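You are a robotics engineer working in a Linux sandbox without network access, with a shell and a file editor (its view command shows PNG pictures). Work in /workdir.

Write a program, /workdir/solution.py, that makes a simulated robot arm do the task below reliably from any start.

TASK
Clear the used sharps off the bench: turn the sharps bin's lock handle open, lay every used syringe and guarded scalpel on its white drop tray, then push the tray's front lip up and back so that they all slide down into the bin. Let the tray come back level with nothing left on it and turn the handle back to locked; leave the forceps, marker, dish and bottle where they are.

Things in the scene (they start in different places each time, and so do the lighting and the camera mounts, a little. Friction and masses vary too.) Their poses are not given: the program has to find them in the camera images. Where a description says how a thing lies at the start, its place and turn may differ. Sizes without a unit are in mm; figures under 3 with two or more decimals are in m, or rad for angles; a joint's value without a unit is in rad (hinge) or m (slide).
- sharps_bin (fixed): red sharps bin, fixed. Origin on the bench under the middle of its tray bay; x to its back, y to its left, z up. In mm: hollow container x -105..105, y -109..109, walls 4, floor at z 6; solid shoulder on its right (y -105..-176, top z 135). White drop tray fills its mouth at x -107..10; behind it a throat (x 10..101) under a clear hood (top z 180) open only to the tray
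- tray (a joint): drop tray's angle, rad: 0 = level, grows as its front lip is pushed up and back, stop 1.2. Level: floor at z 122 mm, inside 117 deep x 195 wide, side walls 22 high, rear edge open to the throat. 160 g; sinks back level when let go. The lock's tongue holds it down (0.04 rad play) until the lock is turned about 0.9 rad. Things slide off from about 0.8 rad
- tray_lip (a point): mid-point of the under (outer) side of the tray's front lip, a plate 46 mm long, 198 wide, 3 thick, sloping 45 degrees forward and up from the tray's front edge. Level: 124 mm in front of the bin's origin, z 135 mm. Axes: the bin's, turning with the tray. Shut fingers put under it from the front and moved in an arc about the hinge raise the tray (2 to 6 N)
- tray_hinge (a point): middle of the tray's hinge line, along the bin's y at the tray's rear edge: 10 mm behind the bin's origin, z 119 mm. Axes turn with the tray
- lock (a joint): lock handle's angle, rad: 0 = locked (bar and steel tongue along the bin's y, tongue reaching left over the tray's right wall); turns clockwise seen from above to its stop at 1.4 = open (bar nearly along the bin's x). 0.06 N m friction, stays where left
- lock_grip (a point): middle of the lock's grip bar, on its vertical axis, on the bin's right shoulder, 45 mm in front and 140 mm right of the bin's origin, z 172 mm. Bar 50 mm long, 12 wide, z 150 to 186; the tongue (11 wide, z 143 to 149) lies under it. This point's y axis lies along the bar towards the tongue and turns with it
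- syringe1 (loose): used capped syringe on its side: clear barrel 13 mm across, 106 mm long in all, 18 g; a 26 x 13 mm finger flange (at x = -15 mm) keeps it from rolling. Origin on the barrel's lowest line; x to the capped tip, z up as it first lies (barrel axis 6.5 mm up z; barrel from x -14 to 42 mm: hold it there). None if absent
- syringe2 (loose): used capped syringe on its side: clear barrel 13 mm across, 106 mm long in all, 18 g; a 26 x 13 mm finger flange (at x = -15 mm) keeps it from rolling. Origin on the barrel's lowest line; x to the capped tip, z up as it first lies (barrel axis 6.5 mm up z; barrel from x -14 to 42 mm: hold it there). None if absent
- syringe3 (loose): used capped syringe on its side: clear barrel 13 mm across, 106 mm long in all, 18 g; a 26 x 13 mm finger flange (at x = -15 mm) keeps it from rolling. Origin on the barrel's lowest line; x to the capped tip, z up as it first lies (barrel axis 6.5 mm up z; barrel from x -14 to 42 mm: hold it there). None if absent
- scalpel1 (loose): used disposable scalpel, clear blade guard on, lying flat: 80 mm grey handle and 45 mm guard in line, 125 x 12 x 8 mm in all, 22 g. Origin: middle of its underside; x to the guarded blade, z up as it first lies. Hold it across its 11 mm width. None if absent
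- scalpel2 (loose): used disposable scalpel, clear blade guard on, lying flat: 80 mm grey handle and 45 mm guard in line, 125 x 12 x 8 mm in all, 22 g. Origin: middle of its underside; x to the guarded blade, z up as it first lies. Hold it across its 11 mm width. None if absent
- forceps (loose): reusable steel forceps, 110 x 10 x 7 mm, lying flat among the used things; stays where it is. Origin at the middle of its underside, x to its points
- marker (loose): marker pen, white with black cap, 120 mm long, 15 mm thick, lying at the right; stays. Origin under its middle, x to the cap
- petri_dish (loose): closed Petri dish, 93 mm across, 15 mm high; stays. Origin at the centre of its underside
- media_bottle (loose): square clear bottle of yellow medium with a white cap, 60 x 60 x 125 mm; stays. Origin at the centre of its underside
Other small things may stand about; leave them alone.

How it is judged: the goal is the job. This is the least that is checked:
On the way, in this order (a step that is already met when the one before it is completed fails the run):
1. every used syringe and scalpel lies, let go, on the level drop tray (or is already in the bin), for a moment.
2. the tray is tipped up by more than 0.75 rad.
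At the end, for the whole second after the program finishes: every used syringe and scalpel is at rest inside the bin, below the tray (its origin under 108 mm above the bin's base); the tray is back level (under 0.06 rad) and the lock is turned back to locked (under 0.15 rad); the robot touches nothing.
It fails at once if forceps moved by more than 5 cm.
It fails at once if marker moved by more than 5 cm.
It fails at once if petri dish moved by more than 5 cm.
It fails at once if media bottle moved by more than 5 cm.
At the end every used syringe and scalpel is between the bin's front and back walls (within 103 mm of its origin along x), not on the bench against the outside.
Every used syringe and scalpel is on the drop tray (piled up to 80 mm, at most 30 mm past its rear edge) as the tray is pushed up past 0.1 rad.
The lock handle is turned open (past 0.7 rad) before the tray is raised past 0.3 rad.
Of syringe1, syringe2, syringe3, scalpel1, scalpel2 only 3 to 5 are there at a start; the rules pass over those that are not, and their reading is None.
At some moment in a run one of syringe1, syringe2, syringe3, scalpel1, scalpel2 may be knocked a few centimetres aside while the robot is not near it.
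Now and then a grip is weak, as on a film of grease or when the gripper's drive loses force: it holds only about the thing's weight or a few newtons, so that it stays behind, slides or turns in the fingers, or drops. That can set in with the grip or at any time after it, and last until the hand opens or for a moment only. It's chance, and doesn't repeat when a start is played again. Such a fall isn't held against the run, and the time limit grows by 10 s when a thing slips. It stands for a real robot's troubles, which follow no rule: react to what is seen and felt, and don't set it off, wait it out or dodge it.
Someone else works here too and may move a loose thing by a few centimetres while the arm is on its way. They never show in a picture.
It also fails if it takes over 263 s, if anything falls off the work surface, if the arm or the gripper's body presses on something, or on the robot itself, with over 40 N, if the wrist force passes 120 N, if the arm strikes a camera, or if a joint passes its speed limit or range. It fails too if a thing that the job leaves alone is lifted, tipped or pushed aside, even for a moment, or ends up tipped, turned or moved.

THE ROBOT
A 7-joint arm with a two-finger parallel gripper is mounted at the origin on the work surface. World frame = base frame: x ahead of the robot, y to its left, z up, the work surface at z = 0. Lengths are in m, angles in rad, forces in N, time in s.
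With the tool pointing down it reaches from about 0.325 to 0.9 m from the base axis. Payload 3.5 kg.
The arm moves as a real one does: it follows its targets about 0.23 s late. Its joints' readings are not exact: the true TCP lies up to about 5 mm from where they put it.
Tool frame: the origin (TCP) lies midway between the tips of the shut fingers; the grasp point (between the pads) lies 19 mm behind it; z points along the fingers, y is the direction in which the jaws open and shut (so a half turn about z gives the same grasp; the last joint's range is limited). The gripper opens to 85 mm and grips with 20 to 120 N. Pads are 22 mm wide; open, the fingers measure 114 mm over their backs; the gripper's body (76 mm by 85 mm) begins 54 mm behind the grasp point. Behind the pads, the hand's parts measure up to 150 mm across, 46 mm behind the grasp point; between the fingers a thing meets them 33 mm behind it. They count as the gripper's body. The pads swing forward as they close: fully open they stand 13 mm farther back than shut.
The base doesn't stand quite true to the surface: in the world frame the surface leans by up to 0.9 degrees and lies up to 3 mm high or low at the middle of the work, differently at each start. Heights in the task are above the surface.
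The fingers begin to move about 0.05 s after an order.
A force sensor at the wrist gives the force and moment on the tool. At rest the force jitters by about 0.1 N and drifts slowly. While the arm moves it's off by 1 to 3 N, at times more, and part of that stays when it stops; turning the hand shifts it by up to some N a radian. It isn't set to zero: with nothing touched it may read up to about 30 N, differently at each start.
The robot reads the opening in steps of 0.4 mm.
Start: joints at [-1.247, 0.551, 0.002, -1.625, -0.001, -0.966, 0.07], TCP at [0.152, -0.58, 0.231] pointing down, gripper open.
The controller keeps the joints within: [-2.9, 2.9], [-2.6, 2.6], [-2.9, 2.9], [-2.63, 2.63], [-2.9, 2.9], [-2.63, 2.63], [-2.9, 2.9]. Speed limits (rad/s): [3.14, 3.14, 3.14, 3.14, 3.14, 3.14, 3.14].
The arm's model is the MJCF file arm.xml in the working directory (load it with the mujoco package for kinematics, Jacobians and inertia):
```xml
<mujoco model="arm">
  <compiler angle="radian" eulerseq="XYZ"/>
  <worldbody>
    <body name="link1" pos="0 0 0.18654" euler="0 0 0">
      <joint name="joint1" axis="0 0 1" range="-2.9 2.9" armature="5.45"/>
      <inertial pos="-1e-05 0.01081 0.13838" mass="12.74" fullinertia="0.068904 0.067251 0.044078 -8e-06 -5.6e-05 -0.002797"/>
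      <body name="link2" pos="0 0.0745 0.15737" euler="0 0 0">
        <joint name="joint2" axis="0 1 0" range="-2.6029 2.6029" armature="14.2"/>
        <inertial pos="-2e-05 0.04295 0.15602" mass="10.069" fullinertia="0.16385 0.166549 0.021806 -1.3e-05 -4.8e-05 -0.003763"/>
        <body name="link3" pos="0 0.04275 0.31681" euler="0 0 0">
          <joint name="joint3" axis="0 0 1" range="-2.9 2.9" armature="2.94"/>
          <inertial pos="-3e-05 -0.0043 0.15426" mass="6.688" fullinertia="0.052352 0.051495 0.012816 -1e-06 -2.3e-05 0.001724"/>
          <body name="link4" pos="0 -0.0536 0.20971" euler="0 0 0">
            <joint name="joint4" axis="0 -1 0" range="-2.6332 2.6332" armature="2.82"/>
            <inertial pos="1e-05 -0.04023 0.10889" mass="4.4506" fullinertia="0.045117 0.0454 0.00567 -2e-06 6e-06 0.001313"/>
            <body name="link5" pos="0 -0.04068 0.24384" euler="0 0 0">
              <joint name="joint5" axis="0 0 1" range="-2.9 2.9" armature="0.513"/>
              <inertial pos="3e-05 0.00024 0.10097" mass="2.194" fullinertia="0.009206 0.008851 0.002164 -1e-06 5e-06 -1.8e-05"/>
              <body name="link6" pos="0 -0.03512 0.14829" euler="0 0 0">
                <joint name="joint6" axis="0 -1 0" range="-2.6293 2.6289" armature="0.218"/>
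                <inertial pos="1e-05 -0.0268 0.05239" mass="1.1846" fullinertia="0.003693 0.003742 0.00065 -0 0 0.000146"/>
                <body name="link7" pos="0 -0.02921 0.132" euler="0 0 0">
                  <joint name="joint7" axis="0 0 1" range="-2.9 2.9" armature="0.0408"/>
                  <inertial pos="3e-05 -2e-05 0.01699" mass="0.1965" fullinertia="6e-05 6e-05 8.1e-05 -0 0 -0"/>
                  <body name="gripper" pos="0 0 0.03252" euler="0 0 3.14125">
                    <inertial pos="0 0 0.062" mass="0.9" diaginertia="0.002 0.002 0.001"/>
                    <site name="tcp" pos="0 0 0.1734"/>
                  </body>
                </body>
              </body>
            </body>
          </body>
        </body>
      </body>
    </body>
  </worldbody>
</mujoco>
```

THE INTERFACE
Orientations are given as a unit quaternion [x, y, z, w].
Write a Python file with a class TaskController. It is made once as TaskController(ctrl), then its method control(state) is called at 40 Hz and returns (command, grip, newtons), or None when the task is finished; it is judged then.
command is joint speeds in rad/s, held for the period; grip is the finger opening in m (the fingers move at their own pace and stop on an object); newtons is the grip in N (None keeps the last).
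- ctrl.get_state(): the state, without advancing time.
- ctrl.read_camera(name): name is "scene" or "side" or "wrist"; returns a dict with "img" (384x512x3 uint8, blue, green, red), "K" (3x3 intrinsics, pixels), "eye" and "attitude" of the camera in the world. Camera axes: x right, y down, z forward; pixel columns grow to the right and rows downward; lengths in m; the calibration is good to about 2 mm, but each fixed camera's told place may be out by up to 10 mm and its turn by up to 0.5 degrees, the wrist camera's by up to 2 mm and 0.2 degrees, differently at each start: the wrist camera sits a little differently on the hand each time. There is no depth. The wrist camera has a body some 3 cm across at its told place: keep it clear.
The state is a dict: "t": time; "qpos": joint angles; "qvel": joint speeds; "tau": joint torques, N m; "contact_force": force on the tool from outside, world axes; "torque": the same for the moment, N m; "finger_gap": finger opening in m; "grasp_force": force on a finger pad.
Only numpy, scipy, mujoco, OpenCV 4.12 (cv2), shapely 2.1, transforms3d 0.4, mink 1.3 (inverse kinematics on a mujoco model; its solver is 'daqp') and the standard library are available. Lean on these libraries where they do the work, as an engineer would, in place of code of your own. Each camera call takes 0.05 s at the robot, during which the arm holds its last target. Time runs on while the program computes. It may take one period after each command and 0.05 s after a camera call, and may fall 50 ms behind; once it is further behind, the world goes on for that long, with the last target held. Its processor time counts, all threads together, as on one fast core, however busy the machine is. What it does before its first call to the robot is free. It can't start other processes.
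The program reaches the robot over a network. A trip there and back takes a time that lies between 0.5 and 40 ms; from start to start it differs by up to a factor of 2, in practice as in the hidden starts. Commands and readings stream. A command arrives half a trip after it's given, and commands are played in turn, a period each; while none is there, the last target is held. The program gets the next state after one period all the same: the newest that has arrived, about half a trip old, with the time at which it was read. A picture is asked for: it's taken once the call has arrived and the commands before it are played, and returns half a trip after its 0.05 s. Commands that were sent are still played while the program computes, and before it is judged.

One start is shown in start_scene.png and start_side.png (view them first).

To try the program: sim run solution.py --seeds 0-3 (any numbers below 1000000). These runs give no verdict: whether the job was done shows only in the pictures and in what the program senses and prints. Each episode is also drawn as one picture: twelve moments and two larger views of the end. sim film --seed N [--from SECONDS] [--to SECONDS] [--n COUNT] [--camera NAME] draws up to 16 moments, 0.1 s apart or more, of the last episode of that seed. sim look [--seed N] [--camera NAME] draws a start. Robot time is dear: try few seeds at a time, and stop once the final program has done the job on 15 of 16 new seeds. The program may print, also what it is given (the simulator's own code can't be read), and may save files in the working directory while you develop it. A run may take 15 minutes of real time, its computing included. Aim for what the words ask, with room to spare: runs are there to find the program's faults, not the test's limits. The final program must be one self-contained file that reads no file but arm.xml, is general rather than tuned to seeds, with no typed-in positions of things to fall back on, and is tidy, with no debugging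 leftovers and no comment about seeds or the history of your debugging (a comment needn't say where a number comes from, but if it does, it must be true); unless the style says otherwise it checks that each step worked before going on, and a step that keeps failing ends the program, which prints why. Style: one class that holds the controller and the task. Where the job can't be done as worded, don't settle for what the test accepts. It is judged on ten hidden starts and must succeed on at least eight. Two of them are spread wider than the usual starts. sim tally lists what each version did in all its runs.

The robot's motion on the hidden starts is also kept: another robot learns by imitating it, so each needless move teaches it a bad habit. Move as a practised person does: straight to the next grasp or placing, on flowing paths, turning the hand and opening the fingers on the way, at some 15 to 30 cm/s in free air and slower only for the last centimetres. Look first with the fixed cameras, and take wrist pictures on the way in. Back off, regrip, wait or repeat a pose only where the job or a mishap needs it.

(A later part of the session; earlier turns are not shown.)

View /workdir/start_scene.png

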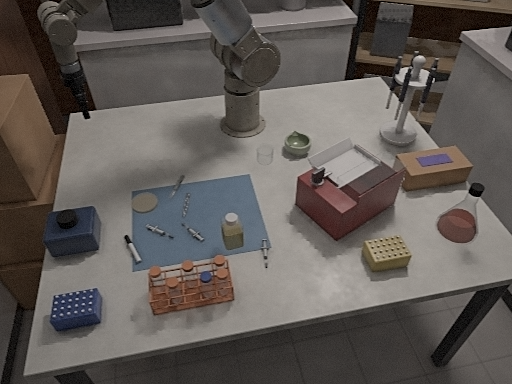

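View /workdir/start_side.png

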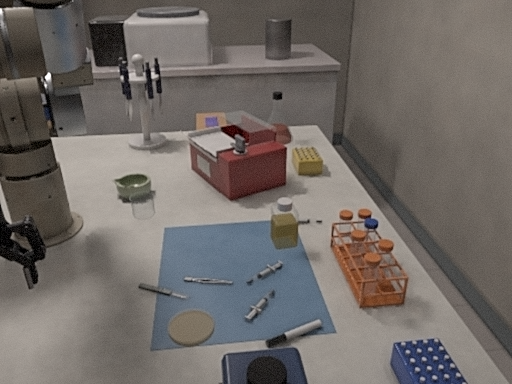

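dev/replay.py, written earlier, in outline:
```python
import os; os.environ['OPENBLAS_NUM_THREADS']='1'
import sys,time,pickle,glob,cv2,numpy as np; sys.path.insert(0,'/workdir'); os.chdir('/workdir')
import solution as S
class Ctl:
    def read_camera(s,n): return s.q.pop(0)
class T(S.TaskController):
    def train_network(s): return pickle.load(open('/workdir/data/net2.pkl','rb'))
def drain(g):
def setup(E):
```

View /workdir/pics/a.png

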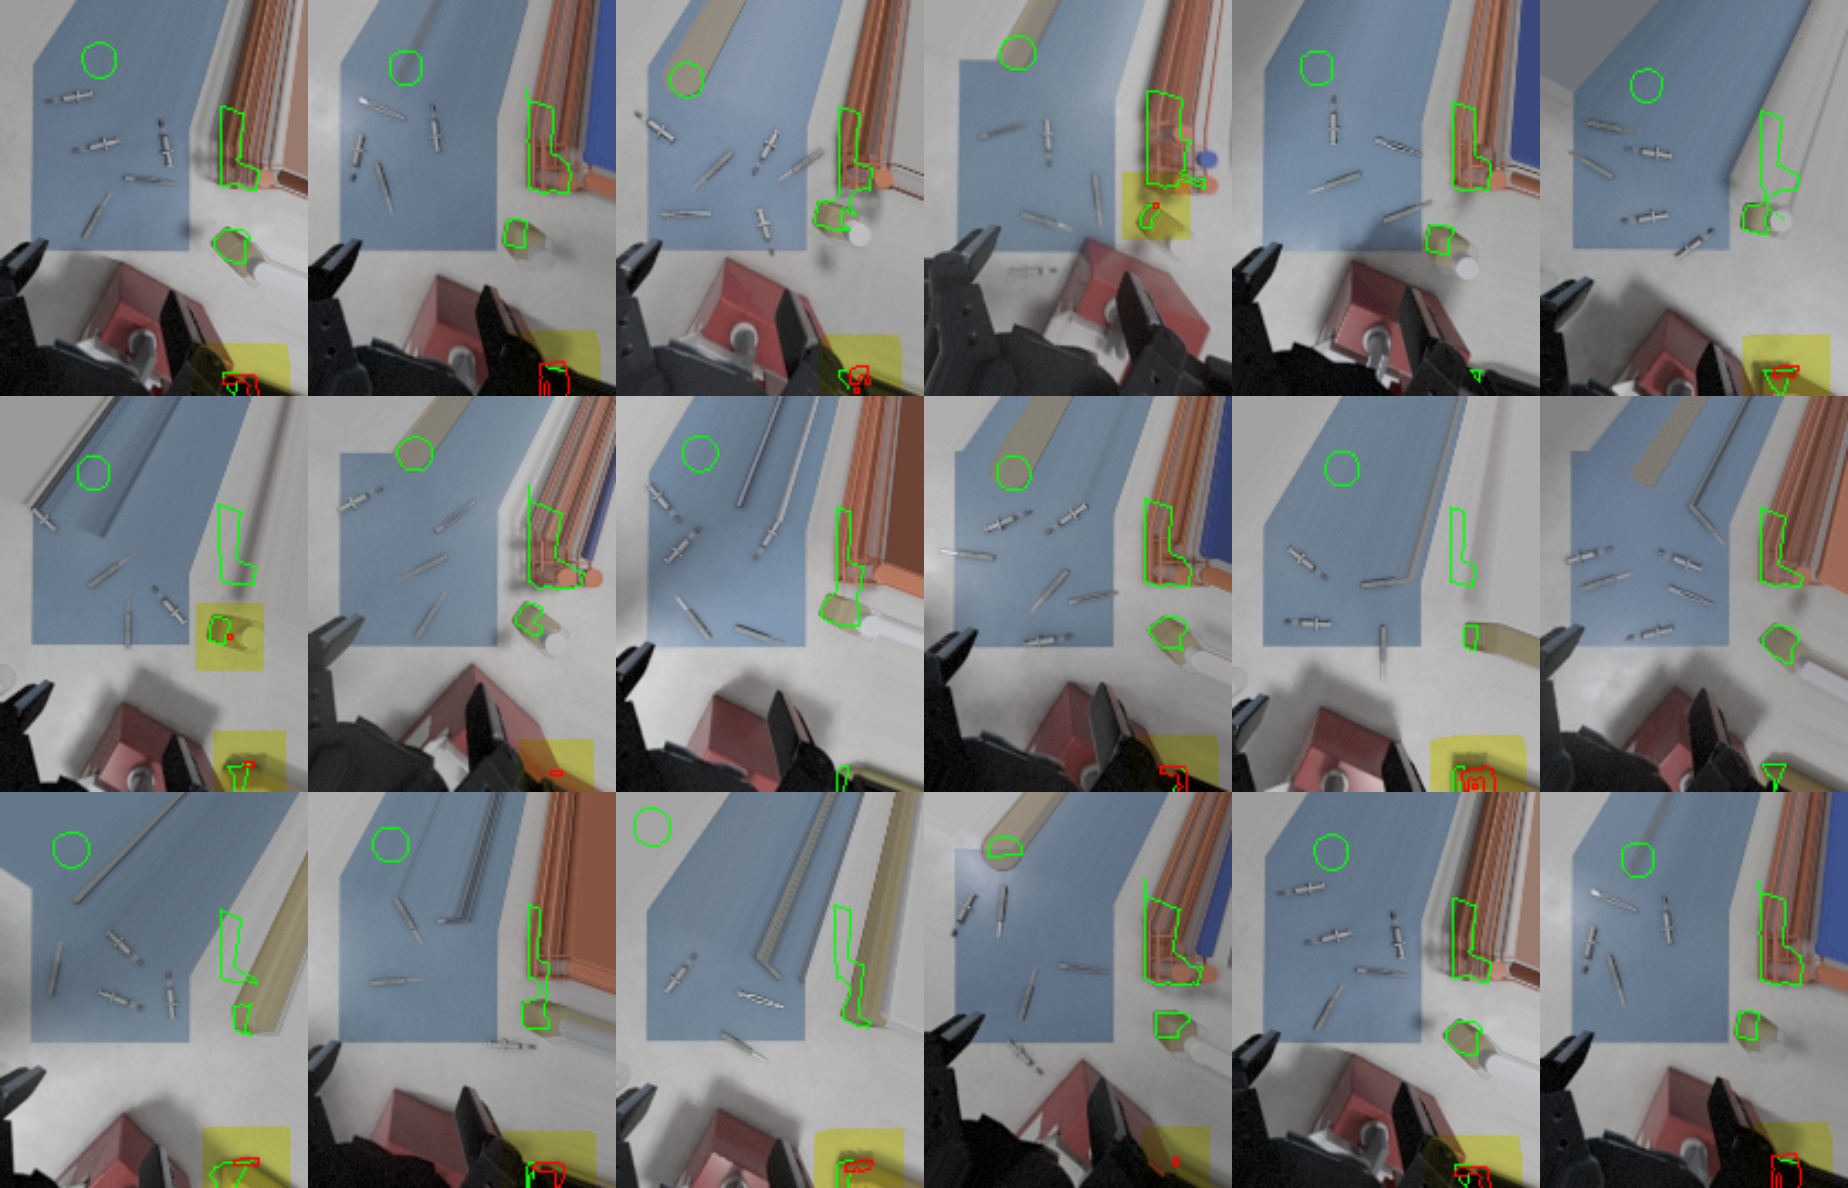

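```bash
cd /workdir; cat > dev/o9.py <<'E'
from replay import *
rows=[]
for f in sorted(glob.glob('data/sv_*')):
    E=pickle.load(open(f,'rb'))['pics']; c=setup(E); c.ctrl.q=list(E[:2])
    V=[c.picture(n) for n in ('scene','side')]
    W=[c.on_map(v,c.warmth(v.img),.045)[20:170,30:170] for v in V]
    rows.append(np.hstack([cv2.applyColorMap(np.clip(w*1280,0,255).astype(np.uint8),cv2.COLORMAP_JET) for w in W+[np.minimum(*W)]]))
cv2.imwrite('pics/a.png',np.vstack([np.hstack(rows[i*4:i*4+4]) for i in range(4)]))
E
cd dev; python o9.py
```

View /workdir/pics/a.png

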